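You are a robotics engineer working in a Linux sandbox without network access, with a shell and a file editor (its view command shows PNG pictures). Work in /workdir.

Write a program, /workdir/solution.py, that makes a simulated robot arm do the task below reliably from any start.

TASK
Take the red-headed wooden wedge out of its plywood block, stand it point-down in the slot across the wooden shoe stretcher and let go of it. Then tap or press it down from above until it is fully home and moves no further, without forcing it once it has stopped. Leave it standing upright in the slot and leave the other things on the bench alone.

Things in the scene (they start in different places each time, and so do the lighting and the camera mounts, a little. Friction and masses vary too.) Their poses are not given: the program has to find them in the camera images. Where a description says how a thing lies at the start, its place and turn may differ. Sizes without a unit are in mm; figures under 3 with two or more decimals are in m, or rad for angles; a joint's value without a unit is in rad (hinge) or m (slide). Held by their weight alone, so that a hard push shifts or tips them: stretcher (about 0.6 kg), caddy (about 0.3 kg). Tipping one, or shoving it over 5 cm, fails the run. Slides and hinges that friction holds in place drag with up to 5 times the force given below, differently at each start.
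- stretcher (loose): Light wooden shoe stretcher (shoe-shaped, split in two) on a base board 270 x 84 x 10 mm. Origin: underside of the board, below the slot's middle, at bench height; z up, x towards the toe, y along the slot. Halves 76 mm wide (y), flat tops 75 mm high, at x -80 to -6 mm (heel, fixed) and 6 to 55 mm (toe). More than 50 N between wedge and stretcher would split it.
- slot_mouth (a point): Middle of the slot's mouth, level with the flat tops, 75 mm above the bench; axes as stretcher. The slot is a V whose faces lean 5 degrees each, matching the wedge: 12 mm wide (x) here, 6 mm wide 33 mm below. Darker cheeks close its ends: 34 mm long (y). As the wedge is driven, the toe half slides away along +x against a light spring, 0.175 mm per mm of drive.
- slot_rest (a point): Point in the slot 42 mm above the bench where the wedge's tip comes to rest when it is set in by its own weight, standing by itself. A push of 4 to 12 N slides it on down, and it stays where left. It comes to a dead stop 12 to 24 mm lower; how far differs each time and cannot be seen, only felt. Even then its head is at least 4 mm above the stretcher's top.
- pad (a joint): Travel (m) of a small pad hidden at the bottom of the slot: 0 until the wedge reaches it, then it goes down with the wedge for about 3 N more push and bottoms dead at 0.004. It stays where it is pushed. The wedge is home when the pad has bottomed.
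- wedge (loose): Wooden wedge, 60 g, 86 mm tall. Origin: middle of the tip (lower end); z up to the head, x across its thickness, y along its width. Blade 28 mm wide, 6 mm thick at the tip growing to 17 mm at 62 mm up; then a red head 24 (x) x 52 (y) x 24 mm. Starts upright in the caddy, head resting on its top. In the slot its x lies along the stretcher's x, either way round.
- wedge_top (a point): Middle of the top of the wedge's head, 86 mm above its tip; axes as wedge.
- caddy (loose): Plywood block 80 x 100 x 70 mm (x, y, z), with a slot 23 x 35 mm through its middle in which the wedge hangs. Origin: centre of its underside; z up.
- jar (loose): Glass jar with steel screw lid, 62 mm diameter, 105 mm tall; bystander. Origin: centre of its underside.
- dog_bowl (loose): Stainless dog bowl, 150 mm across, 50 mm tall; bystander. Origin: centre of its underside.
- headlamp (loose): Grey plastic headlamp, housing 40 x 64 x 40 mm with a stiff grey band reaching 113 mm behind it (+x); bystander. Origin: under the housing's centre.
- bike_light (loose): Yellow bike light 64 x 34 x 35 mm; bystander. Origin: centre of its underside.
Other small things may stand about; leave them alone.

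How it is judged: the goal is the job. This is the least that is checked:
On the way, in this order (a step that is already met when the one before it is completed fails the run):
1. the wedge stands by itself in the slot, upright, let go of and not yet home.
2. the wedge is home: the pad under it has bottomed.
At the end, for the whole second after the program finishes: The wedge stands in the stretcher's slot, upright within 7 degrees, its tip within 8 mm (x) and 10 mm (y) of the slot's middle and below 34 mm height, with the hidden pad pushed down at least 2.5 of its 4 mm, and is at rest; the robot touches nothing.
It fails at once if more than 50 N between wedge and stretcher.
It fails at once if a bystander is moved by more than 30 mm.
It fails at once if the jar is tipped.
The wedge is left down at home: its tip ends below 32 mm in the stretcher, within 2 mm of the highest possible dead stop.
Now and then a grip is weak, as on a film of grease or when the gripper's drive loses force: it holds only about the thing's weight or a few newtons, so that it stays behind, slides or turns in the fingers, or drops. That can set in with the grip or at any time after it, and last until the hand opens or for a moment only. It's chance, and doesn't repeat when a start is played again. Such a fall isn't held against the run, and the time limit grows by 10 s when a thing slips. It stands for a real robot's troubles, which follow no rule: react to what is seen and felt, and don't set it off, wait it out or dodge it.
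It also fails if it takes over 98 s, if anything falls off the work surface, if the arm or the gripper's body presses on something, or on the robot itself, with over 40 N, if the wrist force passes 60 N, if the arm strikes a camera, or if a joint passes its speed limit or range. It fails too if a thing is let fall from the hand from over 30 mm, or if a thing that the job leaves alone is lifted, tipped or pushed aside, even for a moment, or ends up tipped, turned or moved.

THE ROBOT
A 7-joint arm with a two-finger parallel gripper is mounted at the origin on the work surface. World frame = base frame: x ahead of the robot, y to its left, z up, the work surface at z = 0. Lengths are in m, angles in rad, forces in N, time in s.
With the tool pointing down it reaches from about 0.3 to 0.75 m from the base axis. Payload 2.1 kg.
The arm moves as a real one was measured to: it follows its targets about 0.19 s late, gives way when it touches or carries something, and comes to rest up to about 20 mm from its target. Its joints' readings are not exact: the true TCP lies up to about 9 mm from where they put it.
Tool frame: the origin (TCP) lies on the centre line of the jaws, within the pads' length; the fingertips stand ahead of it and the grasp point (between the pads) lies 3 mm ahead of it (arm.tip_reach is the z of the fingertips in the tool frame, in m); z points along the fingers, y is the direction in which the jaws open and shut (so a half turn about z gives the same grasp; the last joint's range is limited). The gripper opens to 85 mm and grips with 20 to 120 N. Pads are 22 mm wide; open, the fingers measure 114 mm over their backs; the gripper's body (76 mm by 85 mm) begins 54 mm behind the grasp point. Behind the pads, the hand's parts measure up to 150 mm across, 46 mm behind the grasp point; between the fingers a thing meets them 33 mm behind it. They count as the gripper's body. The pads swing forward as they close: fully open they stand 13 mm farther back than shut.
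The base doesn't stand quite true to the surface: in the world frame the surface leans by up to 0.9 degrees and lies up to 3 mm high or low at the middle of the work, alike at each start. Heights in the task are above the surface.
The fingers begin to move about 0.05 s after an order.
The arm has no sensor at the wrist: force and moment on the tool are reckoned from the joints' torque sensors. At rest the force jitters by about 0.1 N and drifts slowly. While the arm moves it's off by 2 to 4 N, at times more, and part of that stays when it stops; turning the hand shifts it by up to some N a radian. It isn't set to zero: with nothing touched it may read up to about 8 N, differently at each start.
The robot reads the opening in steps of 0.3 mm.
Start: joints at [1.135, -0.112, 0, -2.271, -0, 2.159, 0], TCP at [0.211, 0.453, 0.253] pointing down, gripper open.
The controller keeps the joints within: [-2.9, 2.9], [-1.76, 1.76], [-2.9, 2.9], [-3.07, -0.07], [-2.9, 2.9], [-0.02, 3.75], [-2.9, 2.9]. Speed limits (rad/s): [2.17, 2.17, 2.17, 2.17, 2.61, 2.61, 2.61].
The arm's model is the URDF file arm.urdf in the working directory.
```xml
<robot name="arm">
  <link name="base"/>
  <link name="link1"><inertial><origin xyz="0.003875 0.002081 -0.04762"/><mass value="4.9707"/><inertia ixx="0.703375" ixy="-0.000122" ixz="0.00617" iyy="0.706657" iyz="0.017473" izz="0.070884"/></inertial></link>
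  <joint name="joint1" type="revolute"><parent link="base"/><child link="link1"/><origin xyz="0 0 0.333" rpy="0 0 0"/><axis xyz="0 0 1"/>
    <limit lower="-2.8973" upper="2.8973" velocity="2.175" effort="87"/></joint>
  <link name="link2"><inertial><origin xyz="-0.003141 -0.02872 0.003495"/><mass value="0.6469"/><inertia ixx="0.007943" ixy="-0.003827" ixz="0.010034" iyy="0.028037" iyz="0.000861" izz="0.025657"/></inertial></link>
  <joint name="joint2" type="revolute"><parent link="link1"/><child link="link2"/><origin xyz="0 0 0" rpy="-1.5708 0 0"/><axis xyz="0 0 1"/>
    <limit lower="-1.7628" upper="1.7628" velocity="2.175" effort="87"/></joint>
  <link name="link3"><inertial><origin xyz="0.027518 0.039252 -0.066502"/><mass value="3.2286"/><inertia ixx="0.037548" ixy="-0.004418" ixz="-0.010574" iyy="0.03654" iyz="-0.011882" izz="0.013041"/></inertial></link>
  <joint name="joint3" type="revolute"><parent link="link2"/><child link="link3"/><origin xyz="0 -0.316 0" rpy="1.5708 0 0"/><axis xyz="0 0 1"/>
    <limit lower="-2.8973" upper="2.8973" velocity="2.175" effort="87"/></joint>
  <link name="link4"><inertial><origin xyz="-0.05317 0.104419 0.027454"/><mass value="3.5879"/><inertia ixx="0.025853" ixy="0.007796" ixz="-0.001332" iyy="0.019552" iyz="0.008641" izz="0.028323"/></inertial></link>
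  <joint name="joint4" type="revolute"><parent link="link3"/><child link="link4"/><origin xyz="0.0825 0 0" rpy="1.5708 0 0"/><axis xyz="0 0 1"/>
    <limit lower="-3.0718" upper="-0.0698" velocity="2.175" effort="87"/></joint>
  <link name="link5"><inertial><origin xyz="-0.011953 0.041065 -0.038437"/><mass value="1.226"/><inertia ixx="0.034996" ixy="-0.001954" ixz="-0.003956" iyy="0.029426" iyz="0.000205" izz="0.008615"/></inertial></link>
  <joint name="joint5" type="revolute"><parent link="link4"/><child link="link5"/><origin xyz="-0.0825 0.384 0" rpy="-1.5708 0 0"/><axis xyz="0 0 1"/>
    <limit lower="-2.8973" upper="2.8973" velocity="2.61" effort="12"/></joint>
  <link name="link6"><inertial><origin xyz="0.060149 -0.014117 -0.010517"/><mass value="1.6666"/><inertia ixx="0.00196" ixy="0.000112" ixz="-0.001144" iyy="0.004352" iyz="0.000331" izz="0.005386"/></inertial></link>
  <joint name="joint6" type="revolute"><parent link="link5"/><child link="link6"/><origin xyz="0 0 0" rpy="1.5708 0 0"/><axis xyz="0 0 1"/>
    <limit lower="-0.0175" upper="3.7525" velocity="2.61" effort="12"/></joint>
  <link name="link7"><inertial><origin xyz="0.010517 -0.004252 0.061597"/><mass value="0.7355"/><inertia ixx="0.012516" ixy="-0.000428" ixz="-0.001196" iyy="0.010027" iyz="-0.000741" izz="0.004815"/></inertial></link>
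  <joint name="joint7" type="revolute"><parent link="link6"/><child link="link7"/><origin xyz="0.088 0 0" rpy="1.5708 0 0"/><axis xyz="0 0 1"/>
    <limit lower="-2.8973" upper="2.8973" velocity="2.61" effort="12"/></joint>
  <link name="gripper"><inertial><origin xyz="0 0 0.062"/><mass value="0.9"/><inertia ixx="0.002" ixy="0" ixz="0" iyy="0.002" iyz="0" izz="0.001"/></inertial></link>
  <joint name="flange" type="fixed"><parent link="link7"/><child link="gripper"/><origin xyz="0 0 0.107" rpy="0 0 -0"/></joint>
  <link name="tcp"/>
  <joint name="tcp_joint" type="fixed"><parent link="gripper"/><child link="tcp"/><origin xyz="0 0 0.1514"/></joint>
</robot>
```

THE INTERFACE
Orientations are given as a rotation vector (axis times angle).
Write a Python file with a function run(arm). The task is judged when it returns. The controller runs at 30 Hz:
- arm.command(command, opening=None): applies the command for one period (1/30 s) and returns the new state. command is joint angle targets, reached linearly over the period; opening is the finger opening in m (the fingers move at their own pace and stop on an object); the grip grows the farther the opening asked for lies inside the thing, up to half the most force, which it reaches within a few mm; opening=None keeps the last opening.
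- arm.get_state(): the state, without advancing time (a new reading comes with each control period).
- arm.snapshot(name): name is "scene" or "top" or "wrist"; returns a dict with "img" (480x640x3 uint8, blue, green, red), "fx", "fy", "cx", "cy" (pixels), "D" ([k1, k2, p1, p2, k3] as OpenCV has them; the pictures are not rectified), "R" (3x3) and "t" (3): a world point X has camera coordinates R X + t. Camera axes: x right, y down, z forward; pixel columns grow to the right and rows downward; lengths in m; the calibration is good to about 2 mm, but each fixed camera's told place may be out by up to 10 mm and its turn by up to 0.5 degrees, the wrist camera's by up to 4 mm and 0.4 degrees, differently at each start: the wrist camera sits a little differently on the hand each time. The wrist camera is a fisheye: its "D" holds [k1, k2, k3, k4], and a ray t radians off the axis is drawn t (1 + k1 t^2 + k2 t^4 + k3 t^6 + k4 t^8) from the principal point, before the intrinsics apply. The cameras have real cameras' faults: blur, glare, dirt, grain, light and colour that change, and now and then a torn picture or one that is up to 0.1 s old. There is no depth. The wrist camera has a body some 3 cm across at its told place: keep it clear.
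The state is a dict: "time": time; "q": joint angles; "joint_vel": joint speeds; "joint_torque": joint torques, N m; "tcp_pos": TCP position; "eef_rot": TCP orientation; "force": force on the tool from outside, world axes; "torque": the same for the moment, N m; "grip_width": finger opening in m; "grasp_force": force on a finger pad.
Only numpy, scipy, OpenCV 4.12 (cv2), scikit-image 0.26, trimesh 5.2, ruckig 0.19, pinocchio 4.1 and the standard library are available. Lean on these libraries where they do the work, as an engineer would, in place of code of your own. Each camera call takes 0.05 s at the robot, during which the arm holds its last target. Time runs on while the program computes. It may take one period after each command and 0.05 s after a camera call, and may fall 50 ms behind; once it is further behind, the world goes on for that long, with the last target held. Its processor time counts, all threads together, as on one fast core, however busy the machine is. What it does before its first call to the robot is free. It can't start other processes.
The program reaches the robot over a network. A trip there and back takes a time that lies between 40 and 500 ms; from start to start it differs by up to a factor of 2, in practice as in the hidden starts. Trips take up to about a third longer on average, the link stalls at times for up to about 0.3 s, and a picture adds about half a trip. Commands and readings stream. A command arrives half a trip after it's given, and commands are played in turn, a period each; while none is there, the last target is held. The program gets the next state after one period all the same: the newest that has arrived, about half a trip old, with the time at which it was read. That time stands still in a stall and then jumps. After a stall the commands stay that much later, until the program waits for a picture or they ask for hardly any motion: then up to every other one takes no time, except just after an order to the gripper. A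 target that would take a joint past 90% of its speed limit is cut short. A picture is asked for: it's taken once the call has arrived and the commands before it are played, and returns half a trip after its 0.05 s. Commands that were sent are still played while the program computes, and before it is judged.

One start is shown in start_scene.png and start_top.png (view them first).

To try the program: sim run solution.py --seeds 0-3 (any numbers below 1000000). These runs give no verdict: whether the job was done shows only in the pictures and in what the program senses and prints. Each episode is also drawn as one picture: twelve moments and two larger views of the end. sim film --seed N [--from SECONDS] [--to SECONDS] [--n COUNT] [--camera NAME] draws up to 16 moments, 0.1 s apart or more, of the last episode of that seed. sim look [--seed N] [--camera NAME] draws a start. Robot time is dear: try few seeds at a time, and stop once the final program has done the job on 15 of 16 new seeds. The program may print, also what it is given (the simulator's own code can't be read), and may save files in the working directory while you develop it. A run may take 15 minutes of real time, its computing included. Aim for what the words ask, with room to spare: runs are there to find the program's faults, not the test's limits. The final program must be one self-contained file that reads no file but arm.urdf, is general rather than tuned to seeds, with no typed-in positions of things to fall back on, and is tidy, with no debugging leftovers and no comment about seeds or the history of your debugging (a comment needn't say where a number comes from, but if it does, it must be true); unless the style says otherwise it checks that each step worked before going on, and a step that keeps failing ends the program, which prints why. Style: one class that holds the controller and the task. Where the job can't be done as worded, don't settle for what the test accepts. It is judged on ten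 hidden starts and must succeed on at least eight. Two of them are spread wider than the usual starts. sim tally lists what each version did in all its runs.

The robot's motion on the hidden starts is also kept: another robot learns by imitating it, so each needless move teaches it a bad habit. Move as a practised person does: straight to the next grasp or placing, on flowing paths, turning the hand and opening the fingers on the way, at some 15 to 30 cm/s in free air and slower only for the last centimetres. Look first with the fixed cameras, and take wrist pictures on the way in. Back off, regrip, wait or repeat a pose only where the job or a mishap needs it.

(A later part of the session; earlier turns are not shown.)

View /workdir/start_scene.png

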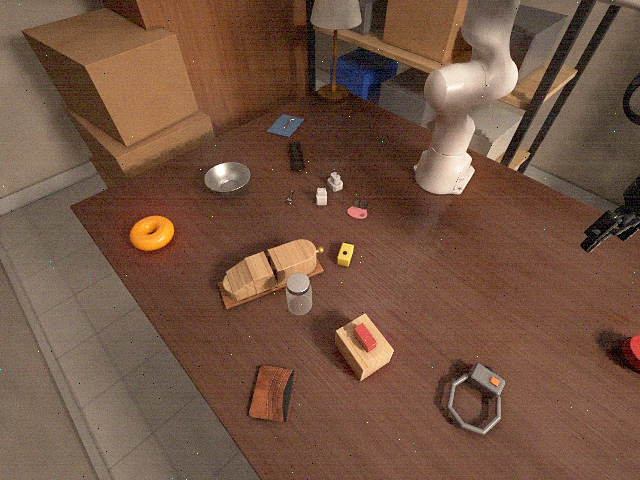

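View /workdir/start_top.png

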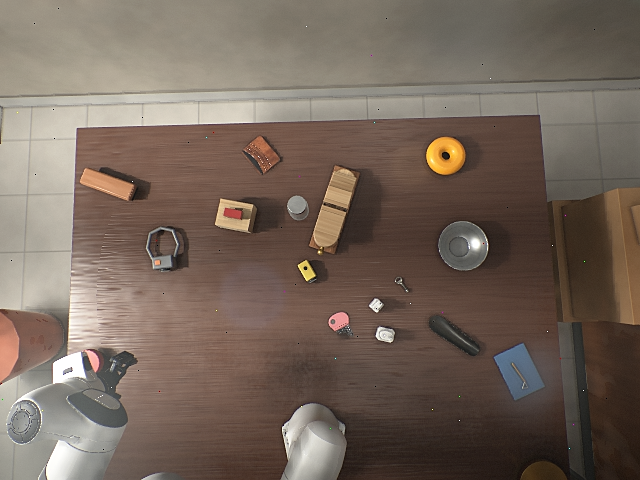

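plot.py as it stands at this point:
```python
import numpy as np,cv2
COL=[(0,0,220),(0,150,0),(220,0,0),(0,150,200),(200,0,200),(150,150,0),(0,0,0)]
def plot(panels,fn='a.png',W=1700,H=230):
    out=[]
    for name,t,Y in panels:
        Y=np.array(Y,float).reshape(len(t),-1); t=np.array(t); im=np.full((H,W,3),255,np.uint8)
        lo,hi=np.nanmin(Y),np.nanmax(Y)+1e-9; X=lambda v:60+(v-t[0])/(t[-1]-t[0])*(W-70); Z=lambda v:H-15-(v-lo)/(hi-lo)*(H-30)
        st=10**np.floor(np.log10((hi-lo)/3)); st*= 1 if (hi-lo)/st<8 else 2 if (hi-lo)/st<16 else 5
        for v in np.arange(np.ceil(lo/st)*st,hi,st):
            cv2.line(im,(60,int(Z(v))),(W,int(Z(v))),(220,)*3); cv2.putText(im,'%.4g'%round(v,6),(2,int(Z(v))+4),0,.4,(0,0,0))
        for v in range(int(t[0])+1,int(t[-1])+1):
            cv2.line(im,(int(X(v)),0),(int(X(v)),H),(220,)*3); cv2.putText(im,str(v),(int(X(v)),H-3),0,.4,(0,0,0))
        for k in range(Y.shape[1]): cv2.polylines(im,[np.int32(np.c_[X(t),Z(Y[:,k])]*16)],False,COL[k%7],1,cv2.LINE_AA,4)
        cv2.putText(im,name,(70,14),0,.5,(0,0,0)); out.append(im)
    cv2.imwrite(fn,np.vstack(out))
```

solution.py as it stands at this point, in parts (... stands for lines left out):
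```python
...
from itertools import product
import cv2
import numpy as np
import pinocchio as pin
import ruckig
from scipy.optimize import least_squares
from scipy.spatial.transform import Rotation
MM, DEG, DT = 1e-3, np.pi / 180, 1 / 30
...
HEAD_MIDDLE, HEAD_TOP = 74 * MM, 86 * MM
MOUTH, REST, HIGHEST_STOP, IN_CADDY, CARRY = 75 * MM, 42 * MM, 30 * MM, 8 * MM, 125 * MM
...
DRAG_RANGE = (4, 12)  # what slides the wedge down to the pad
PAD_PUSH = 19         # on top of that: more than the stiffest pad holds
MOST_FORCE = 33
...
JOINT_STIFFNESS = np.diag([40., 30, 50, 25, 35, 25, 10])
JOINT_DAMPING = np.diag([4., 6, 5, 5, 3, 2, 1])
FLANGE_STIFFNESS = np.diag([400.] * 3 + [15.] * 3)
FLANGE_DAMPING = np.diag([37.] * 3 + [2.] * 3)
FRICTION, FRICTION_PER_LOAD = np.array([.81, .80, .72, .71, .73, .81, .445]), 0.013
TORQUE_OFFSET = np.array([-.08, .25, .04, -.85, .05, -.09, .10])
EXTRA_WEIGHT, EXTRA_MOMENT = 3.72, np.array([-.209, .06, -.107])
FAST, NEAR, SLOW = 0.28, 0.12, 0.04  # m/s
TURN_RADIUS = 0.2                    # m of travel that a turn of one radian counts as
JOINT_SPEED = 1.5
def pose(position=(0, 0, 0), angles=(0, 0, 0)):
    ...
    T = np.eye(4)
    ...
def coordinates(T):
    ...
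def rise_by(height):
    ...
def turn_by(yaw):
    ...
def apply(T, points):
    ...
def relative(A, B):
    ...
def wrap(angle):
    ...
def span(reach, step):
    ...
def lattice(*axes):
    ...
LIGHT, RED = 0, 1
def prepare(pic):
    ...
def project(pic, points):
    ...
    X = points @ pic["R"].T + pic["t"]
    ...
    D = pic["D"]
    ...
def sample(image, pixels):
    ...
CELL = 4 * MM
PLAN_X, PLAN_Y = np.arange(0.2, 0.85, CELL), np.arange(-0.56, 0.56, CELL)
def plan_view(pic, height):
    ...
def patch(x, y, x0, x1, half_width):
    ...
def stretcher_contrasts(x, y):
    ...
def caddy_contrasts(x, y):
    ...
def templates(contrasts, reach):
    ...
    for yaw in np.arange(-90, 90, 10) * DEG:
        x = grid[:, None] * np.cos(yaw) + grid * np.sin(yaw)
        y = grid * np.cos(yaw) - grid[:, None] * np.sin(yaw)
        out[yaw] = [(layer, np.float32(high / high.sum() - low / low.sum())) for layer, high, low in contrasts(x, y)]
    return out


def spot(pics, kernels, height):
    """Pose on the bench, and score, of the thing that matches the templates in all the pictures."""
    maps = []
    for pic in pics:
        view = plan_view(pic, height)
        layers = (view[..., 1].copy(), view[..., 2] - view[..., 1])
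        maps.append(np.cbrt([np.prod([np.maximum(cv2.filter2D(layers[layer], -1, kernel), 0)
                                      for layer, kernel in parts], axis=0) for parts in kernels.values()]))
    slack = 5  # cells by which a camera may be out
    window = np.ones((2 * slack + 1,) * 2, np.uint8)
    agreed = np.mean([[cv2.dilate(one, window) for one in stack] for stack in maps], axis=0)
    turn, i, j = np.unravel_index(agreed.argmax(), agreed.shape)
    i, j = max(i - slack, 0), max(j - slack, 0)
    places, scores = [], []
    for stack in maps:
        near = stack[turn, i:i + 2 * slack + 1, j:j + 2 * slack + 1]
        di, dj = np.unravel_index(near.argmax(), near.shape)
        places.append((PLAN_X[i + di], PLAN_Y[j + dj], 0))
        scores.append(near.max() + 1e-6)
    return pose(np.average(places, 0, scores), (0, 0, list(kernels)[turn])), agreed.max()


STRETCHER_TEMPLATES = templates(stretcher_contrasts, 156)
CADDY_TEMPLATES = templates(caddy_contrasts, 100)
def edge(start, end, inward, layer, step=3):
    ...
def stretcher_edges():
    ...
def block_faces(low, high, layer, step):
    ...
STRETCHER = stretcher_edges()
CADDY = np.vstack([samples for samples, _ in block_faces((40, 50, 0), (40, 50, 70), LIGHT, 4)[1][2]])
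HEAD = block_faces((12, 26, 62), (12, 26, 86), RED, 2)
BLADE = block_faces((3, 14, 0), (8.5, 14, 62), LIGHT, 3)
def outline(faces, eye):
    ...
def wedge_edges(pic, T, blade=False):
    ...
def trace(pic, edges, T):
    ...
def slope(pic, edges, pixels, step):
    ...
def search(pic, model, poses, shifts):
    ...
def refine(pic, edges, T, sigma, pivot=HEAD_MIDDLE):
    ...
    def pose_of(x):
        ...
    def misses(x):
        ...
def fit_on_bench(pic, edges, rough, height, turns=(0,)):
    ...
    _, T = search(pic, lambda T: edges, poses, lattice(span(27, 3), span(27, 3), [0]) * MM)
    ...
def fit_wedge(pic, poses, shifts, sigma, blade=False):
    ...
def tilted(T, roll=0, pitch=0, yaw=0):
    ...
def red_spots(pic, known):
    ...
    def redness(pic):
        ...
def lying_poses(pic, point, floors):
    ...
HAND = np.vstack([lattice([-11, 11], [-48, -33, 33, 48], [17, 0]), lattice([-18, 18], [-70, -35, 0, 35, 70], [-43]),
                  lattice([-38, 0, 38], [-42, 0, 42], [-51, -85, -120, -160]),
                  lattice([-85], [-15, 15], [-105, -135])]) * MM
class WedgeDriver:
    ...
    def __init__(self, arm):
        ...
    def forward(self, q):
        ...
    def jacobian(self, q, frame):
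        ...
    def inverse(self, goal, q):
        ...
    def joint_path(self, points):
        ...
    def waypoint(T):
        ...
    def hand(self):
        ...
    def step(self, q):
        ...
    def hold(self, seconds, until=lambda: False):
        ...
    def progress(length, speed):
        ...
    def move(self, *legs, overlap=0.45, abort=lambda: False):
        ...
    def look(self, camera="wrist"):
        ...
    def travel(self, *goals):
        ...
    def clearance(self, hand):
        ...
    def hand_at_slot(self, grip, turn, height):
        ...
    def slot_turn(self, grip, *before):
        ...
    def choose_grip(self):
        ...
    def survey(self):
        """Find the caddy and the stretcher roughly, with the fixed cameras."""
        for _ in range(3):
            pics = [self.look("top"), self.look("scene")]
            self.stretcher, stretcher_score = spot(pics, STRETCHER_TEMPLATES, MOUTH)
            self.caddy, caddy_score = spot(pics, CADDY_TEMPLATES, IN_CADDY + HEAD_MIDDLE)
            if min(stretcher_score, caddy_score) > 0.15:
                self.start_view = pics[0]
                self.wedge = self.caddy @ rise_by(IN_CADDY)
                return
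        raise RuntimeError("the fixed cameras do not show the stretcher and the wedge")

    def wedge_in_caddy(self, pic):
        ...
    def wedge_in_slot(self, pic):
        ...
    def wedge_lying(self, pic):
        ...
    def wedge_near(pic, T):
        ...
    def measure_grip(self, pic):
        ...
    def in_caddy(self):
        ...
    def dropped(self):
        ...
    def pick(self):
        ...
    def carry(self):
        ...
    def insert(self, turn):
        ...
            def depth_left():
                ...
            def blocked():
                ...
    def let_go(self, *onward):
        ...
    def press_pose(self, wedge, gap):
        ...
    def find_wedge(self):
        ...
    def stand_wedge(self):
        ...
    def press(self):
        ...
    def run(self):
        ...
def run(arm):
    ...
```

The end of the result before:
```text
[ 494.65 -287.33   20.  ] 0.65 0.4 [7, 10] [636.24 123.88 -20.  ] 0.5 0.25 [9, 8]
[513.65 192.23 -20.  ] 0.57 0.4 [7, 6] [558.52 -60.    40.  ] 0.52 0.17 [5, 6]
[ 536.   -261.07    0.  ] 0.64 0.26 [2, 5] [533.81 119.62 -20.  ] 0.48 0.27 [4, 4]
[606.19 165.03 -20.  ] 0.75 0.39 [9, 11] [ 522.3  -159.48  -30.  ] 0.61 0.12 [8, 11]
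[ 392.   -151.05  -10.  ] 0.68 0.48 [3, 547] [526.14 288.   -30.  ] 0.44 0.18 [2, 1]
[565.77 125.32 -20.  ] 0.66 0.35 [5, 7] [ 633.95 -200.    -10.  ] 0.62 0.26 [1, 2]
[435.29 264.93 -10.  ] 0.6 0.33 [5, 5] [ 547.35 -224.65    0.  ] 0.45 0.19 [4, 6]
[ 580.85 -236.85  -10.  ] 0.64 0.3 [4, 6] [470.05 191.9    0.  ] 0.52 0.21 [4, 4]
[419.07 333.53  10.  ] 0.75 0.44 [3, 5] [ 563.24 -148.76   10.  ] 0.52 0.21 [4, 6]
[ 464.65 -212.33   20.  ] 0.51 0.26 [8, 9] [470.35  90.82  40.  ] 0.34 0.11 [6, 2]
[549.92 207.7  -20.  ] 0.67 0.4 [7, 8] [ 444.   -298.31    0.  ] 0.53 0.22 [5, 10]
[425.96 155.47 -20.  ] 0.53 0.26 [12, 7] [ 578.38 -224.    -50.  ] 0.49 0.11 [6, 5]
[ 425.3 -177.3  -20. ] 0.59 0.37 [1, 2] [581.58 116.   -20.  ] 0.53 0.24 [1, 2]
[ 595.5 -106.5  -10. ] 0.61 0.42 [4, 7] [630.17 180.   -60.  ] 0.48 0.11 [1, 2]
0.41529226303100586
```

```bash
cd /workdir; python - <<'E'
s=open('solution.py').read()
s=s.replace('''def spot(pics, kernels, height):
    """Pose on the bench, and score, of the thing that matches the templates in all the pictures."""''','''def spot(pics, kernels, height, taken=None):
    """Pose on the bench, and score, of the best match in all the pictures, away from the pose taken."""''')
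s=s.replace('''    turn, i, j = np.unravel_index(agreed''','''    if taken is not None:
        agreed[:, np.hypot(PLAN_X[:, None] - taken[0, 3], PLAN_Y - taken[1, 3]) < 0.07] = 0
    turn, i, j = np.unravel_index(agreed''')
s=s.replace('''            self.stretcher, stretcher_score = spot(pics, STRETCHER_TEMPLATES, MOUTH)
            self.caddy, caddy_score = spot(pics, CADDY_TEMPLATES, IN_CADDY + HEAD_MIDDLE)
''','''            self.caddy, caddy_score = spot(pics, CADDY_TEMPLATES, IN_CADDY + HEAD_MIDDLE)
            self.stretcher, stretcher_score = spot(pics, STRETCHER_TEMPLATES, MOUTH, self.caddy)
''')
open('solution.py','w').write(s)
E
cat > wrap.txt <<'E'

import pickle, time
np.set_printoptions(precision=1,suppress=True,linewidth=200)
d6=lambda T:None if T is None else coordinates(T)/np.repeat([MM,DEG],3)
FITS=[]; _refine=refine
def refine(pic,edges,T,*a):
    r=_refine(pic,edges,T,*a); FITS.append((pic['k'],edges,r[0],r[1])); return r
class Dev(WedgeDriver):
    log=[];pics=[]; inj=None
    def step(s,q):
        op=s.opening
        if FAULT and s.inj is not None:
            s.inj+=1
            if FAULT[0]<=s.inj<FAULT[0]+FAULT[1]: s.opening=FAULT[2]
        super().step(q); s.opening=op; s.log.append(dict(s.state,qd=q,pd=s.forward(q)[:3,3],push=s.push,op=op))
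    def carry(s):
        if s.inj is None: s.inj=0
        return super().carry()
    def look(s,camera='wrist'):
        pd=s.forward(s.q)[:3,3]; p=super().look(camera); p['k']=len(s.pics)
        s.pics.append({k:v for k,v in p.items() if k not in('clean','layers')}|dict(state=s.state,name=camera,grip=s.grip,width=s.width,stretcher=s.stretcher,caddy=s.caddy,wedge=s.wedge,hand=s.hand))
        if camera=='wrist' and VERB: print(' look t=%.1f err'%s.state['time'],(s.state['tcp_pos']-pd)/MM)
        return p
    def measure_grip(s,pic):
        g=s.grip; r=super().measure_grip(pic); print(' grip change',r,d6(relative(g,s.grip)),'slipfit',d6(relative(s.hand@g,FITS[-2][2])),'support',np.array([f[3] for f in FITS[-3:]])*100,'S',d6(FITS[-3][2])); return r
    def wedge_in_slot(s,pic):
        r=super().wedge_in_slot(pic); print(' in slot',None if r is None else d6(relative(s.stretcher,r)),round(FITS[-1][3],2)); return r
    def wedge_in_caddy(s,pic):
        r=super().wedge_in_caddy(pic); print(' in caddy',d6(r),np.array([f[3] for f in FITS[-2:]])*100); return r
    def wedge_lying(s,pic):
        r=super().wedge_lying(pic); print(' lying',d6(r),FITS[-1][3]); return r
    def let_go(s,*a):
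        print(' release: tip',d6(relative(s.stretcher,s.hand@s.grip)),'t=%.1f'%s.state['time']); return super().let_go(*a)
def run(arm):
    d=Dev(arm)
    try: d.run()
    except RuntimeError as e: print('stopped:',e)
    finally:
        fn='data/r_%d.pkl'%(time.time()*1000); print(' ',fn); pickle.dump(dict(log=d.log,pics=d.pics,fits=FITS),open(fn,'wb'))
E
cat > dev.sh <<'E'
#!/bin/bash
(cat solution.py; echo "FAULT=${2:-None}; VERB=${3:-0}"; cat wrap.txt) > dev.py; sim run dev.py --seeds $1 | grep -v "printed:\| drawn"
E
chmod +x dev.sh; ./dev.sh 0-3 None 1
cat > show.py <<'E'
import sys,glob,pickle
from solution import *
from plot import plot
def grid(ims,n):
    while len(ims)%n: ims.append(ims[0]*0)
    return np.vstack([np.hstack(ims[i:i+n]) for i in range(0,len(ims),n)])
def load(a):
    fs=sorted(glob.glob('data/r_*.pkl'))
    fs=fs[-int(a[0]):] if len(a[0])<3 else [f for x in a for f in fs if x in f]
    return [pickle.load(open(f,'rb')) for f in fs]
def draw(p,k,box=(110,370,160,470),f=1.55):
    c=p['pics'][k]; im=cv2.resize(c['img'][box[0]:box[1],box[2]:box[3]],None,fx=f,fy=f,interpolation=cv2.INTER_CUBIC)
    for n,(kk,E,T,q) in enumerate([x for x in p['fits'] if x[0]==k]):
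        for u in project(c,apply(T,E[:,:3])): cv2.circle(im,np.int32(((u-[box[2],box[0]]+.5)*f-.5)*16),8,[(0,255,0),(255,255,0),(0,255,255),(255,0,255)][n%4],-1,cv2.LINE_AA,4)
    return im
if __name__=='__main__':
    Ps=load(sys.argv[1:]); cv2.imwrite('b.png',grid([draw(p,k) for p in Ps for k in range(2,len(p['pics']))],4)); pan=[]
    for p in Ps:
        L=p['log']; g=lambda k:np.array([l[k] for l in L]); t=g('time')
        pan+=[('z',t,np.c_[g('pd')[:,2],g('tcp_pos')[:,2],g('grip_width')+.1]*1e3),('F',t,np.c_[g('force'),g('push')])]
    plot(pan,H=200)
E
python show.py 4
```

View /workdir/b.png

View /workdir/a.png

```text
seed 0: ran (45.85 s, 2.18 s of it while the program computed)
  peaks (forces smoothed over 0.04 s; joint_speed as a share of its limit): {'wrist_N': 27.92, 'joint_speed': 0.57}
     look t=4.8 err [ 0.5 -1.1 -0.9]
     in caddy None [38.4]
     look t=5.5 err [0.  0.  0.1]
     in caddy None [38.4 34.9]
    the wedge is not where it should be; looking for it
     look t=7.2 err [-0.8 -0.4  2.1]
     in caddy [563.5 -68.6  17.5  -0.1   0.   47.4] [77.9 98.6]
     look t=8.9 err [-0.1 -0.6 -1.9]
     in caddy None [98.6 48.8]
     look t=9.4 err [-0. -0. -0.]
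     in caddy None [48.8 41.9]
    the wedge is not where it should be; looking for it
     look t=11.1 err [-0.6 -0.2  2.2]
     in caddy [564.1 -69.   19.9  -0.5   0.1  47.4] [80.2 90.3]
     look t=13.0 err [ 0.2 -0.2 -2. ]
     in caddy [564.8 -68.2  15.6  -0.6   0.1  46.9] [59.3 76.2]
     look t=17.9 err [-0.9  0.7 -1.6]
     grip change True [  1.  -16.3   1.8 -14.7  -0.   -0.1] slipfit [  1.  -16.3   1.8 -14.7  -0.   -0.1] support [74.3 76.4 82.9] S [521.1 183.9   4.6  -0.3  -0.7 -24.7]
    the tip met the slot's rim; looking again
     look t=21.8 err [-1.5 -1.3 -0.6]
     grip change True [ 0.9  1.1 -0.6  0.   0.  -0.1] slipfit [ 0.9 -0.6 -1.3 -1.1 -0.  -0.1] support [73.1 77.8 73.6] S [523.8 185.2   4.9  -0.3  -1.1 -24.5]
    the tip met the slot's rim; looking again
     look t=25.9 err [-1.4 -1.3 -0.5]
     grip change True [-0.2 -0.1 -0.1 -0.   0.  -0.1] slipfit [-0.2 -1.8 -0.7 -1.1 -0.  -0.1] support [66.9 76.4 75. ] S [527.2 187.5   5.5  -0.3  -1.3 -24.3]
    the tip met the slot's rim; looking again
     look t=30.1 err [-1.3 -1.2 -0.4]
     grip change True [-0.2 -0.1 -0.1  0.   0.  -0.1] slipfit [-0.2 -1.5 -0.7 -0.9 -0.  -0.1] support [74.3 75.  76.4] S [531.5 190.9   5.2  -0.3  -1.4 -24.1]
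    the tip met the slot's rim; looking again
     look t=34.3 err [-1.6 -1.3 -0.8]
     grip change True [ 0.6 18.7 -1.5 17.1 -0.   0.1] slipfit [ 0.6 18.7 -1.5 17.1 -0.   0.1] support [66.3 85.7 72.2] S [535.  192.4   8.9  -0.3  -1.9 -23.8]
     release: tip [ 0.2  4.  45.5 -0.  -0.  -0. ] t=36.8
     look t=38.6 err [-0.6 -0.9  0.6]
     in slot [ 0.6  2.2 34.6  0.2  0.6  0. ] 0.87
    pressed 17.8 mm down, sliding at 1.9 N, last moved at 8.7 N, stopped dead at 22.8 N
     look t=44.3 err [-0.4 -0.1  2. ]
     in slot [ 0.9  2.2 17.7  0.4  0.6 -0.2] 0.81
    the wedge is home
      data/r_1799217998073.pkl
seed 1: ran (20.54 s, 0.72 s of it while the program computed)
  peaks (forces smoothed over 0.04 s; joint_speed as a share of its limit): {'wrist_N': 25.4, 'joint_speed': 0.37}
     look t=4.5 err [ 0.7 -1.1 -0.9]
     in caddy [646.2 113.7  12.5  -0.   -0.1 -18.5] [90.7 93.1]
     look t=9.4 err [-0.9 -1.7 -1.6]
     grip change True [ 2.6  0.6 -1.1 -0.  -0.   0.1] slipfit [ 2.7  8.  -5.1  3.5 -0.   0. ] support [100.   87.5  84.8] S [ 501.1 -303.9    6.1    0.1   -0.2   23.4]
     release: tip [-1.7 -0.4 45.6  0.1  0.  -0.1] t=11.8
     look t=13.4 err [0.1 0.1 1.7]
     in slot [-0.6  1.3 41.4  0.7  0.1  0.2] 0.89
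    pressed 23.8 mm down, sliding at 2.1 N, last moved at 11.7 N, stopped dead at 22.6 N
     look t=19.1 err [1.  2.4 2. ]
     in slot [-0.5  5.7 15.4  0.8  0.1  0.2] 0.83
    the wedge is home
      data/r_1799217919337.pkl
seed 2: ran (34.88 s, 2.06 s of it while the program computed)
  peaks (forces smoothed over 0.04 s; joint_speed as a share of its limit): {'wrist_N': 17.73, 'joint_speed': 0.35}
     look t=5.0 err [ 0.2 -1.6 -1.1]
     in caddy [ 517.8 -177.2   11.5   -0.    -0.1  -27.3] [61.6 90.5]
     look t=9.6 err [-0.2  1.4 -1.6]
     grip change True [ -0.1 -23.    5.2 -19.7  -0.   -0.1] slipfit [ -0.1 -23.    5.2 -19.7  -0.   -0.1] support [84.  69.4 83.8] S [609.  152.3   1.4  -0.5  -1.1 -20.9]
    the tip met the slot's rim; looking again
     look t=13.6 err [-1.3 -1.5 -0.3]
     grip change True [ 1.2  0.8 -0.1  0.   0.  -0. ] slipfit [ 1.  -0.9 -0.4 -1.1  0.  -0.1] support [73.7 69.4 73.6] S [608.  152.7  -0.1  -0.5  -1.1 -20.6]
    the tip met the slot's rim; looking again
     look t=17.6 err [-1.5 -1.1 -0.8]
     grip change True [-0.3 -0.3  0.4  0.   0.  -0. ] slipfit [-0.3  5.8  2.2  4.2  0.  -0. ] support [72.6 69.4 76.4] S [610.2 153.9   0.8  -0.6  -1.3 -20.5]
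    the tip met the slot's rim; looking again
     look t=21.4 err [-1.3 -1.6 -0.2]
     grip change True [ 0.1  0.4 -0.4  0.   0.  -0.2] slipfit [ 0.  -4.6 -1.3 -3.4 -0.  -0.2] support [73.7 66.7 66.7] S [611.1 154.9  -0.3  -0.6  -1.3 -20.5]
    the tip met the slot's rim; looking again
     look t=25.3 err [-1.6 -1.6 -0.5]
     grip change True [ 0.4  0.1  0.3  0.   0.  -0. ] slipfit [ 0.6  4.1  1.4  2.8  0.  -0. ] support [73.1 72.2 70.8] S [612.7 155.4   1.7  -0.6  -1.7 -20.4]
    the tip met the slot's rim; looking again
     look t=29.5 err [-1.5 -1.6 -0.4]
     grip change True [-0.2  0.1 -0.   0.   0.  -0. ] slipfit [-0.1  4.2  1.   2.9  0.  -0. ] support [68.  70.8 70.8] S [614.6 157.1   1.3  -0.7  -1.6 -20.2]
    the tip met the slot's rim; looking again
    stopped: the wedge does not go into the slot
      data/r_1799217967625.pkl
seed 3: ran (32.82 s, 1.73 s of it while the program computed)
  peaks (forces smoothed over 0.04 s; joint_speed as a share of its limit): {'wrist_N': 26.75, 'joint_speed': 0.35}
     look t=3.7 err [ 0.9 -1.  -1.1]
     in caddy [535.  119.4  13.5   0.2  -0.1 -18. ] [81.4 92.4]
     look t=8.0 err [-0.4 -1.3 -1.7]
     grip change True [-0.4 19.7  4.6 17.1  0.  -0.1] slipfit [-0.4 19.7  4.6 17.1  0.  -0.1] support [98.3 72.2 92.4] S [ 538.6 -267.7    5.2    0.1   -0.5    4.3]
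    the tip met the slot's rim; looking again
     look t=11.5 err [-1.1  1.2 -0.5]
     grip change True [ 0.7 -0.1  0.2  0.   0.  -0. ] slipfit [ 0.8  4.3 -0.3  3.   0.  -0.1] support [79.4 72.2 77.8] S [ 540.9 -268.2    6.6   -0.    -1.1    4.4]
    the tip met the slot's rim; looking again
     look t=14.9 err [-1.1  1.3 -0.4]
     grip change True [ 0.1 -0.2  0.   0.   0.  -0.1] slipfit [ 0.1  0.1 -0.1  0.2  0.  -0.1] support [81.7 69.4 70.8] S [ 542.5 -269.8    7.4   -0.1   -1.4    4.4]
    the tip met the slot's rim; looking again
     look t=18.3 err [-1.1  1.2 -0.5]
     grip change True [  0.  -15.3  -2.4 -14.2  -0.   -0. ] slipfit [  0.  -15.3  -2.4 -14.2  -0.   -0. ] support [78.9 93.1 72.2] S [ 543.8 -271.6    7.5   -0.2   -1.5    4.3]
    the tip met the slot's rim; looking again
     look t=22.1 err [-0.7  1.4 -0.3]
     grip change True [ 0.  -0.7 -0.7 -0.3 -0.  -0. ] slipfit [ 0.  -1.8 -0.7 -1.2 -0.  -0. ] support [97.7 93.1 94.3] S [ 540.5 -273.1    6.2   -0.2   -1.2    3.3]
     release: tip [-0.2  3.2 44.  -0.  -0.1 -0. ] t=24.4
     look t=26.0 err [-0.6 -0.9  1.5]
     in slot [-0.2  2.1 39.4  0.1  0.5  0.3] 0.9
    pressed 19.1 mm down, sliding at 1.0 N, last moved at 4.3 N, stopped dead at 22.8 N
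     look t=31.4 err [0.5 1.8 2. ]
     in slot [ 0.7  5.  18.1  0.5  0.   0.2] 0.88
    the wedge is home
      data/r_1799217956873.pkl
4 run
```

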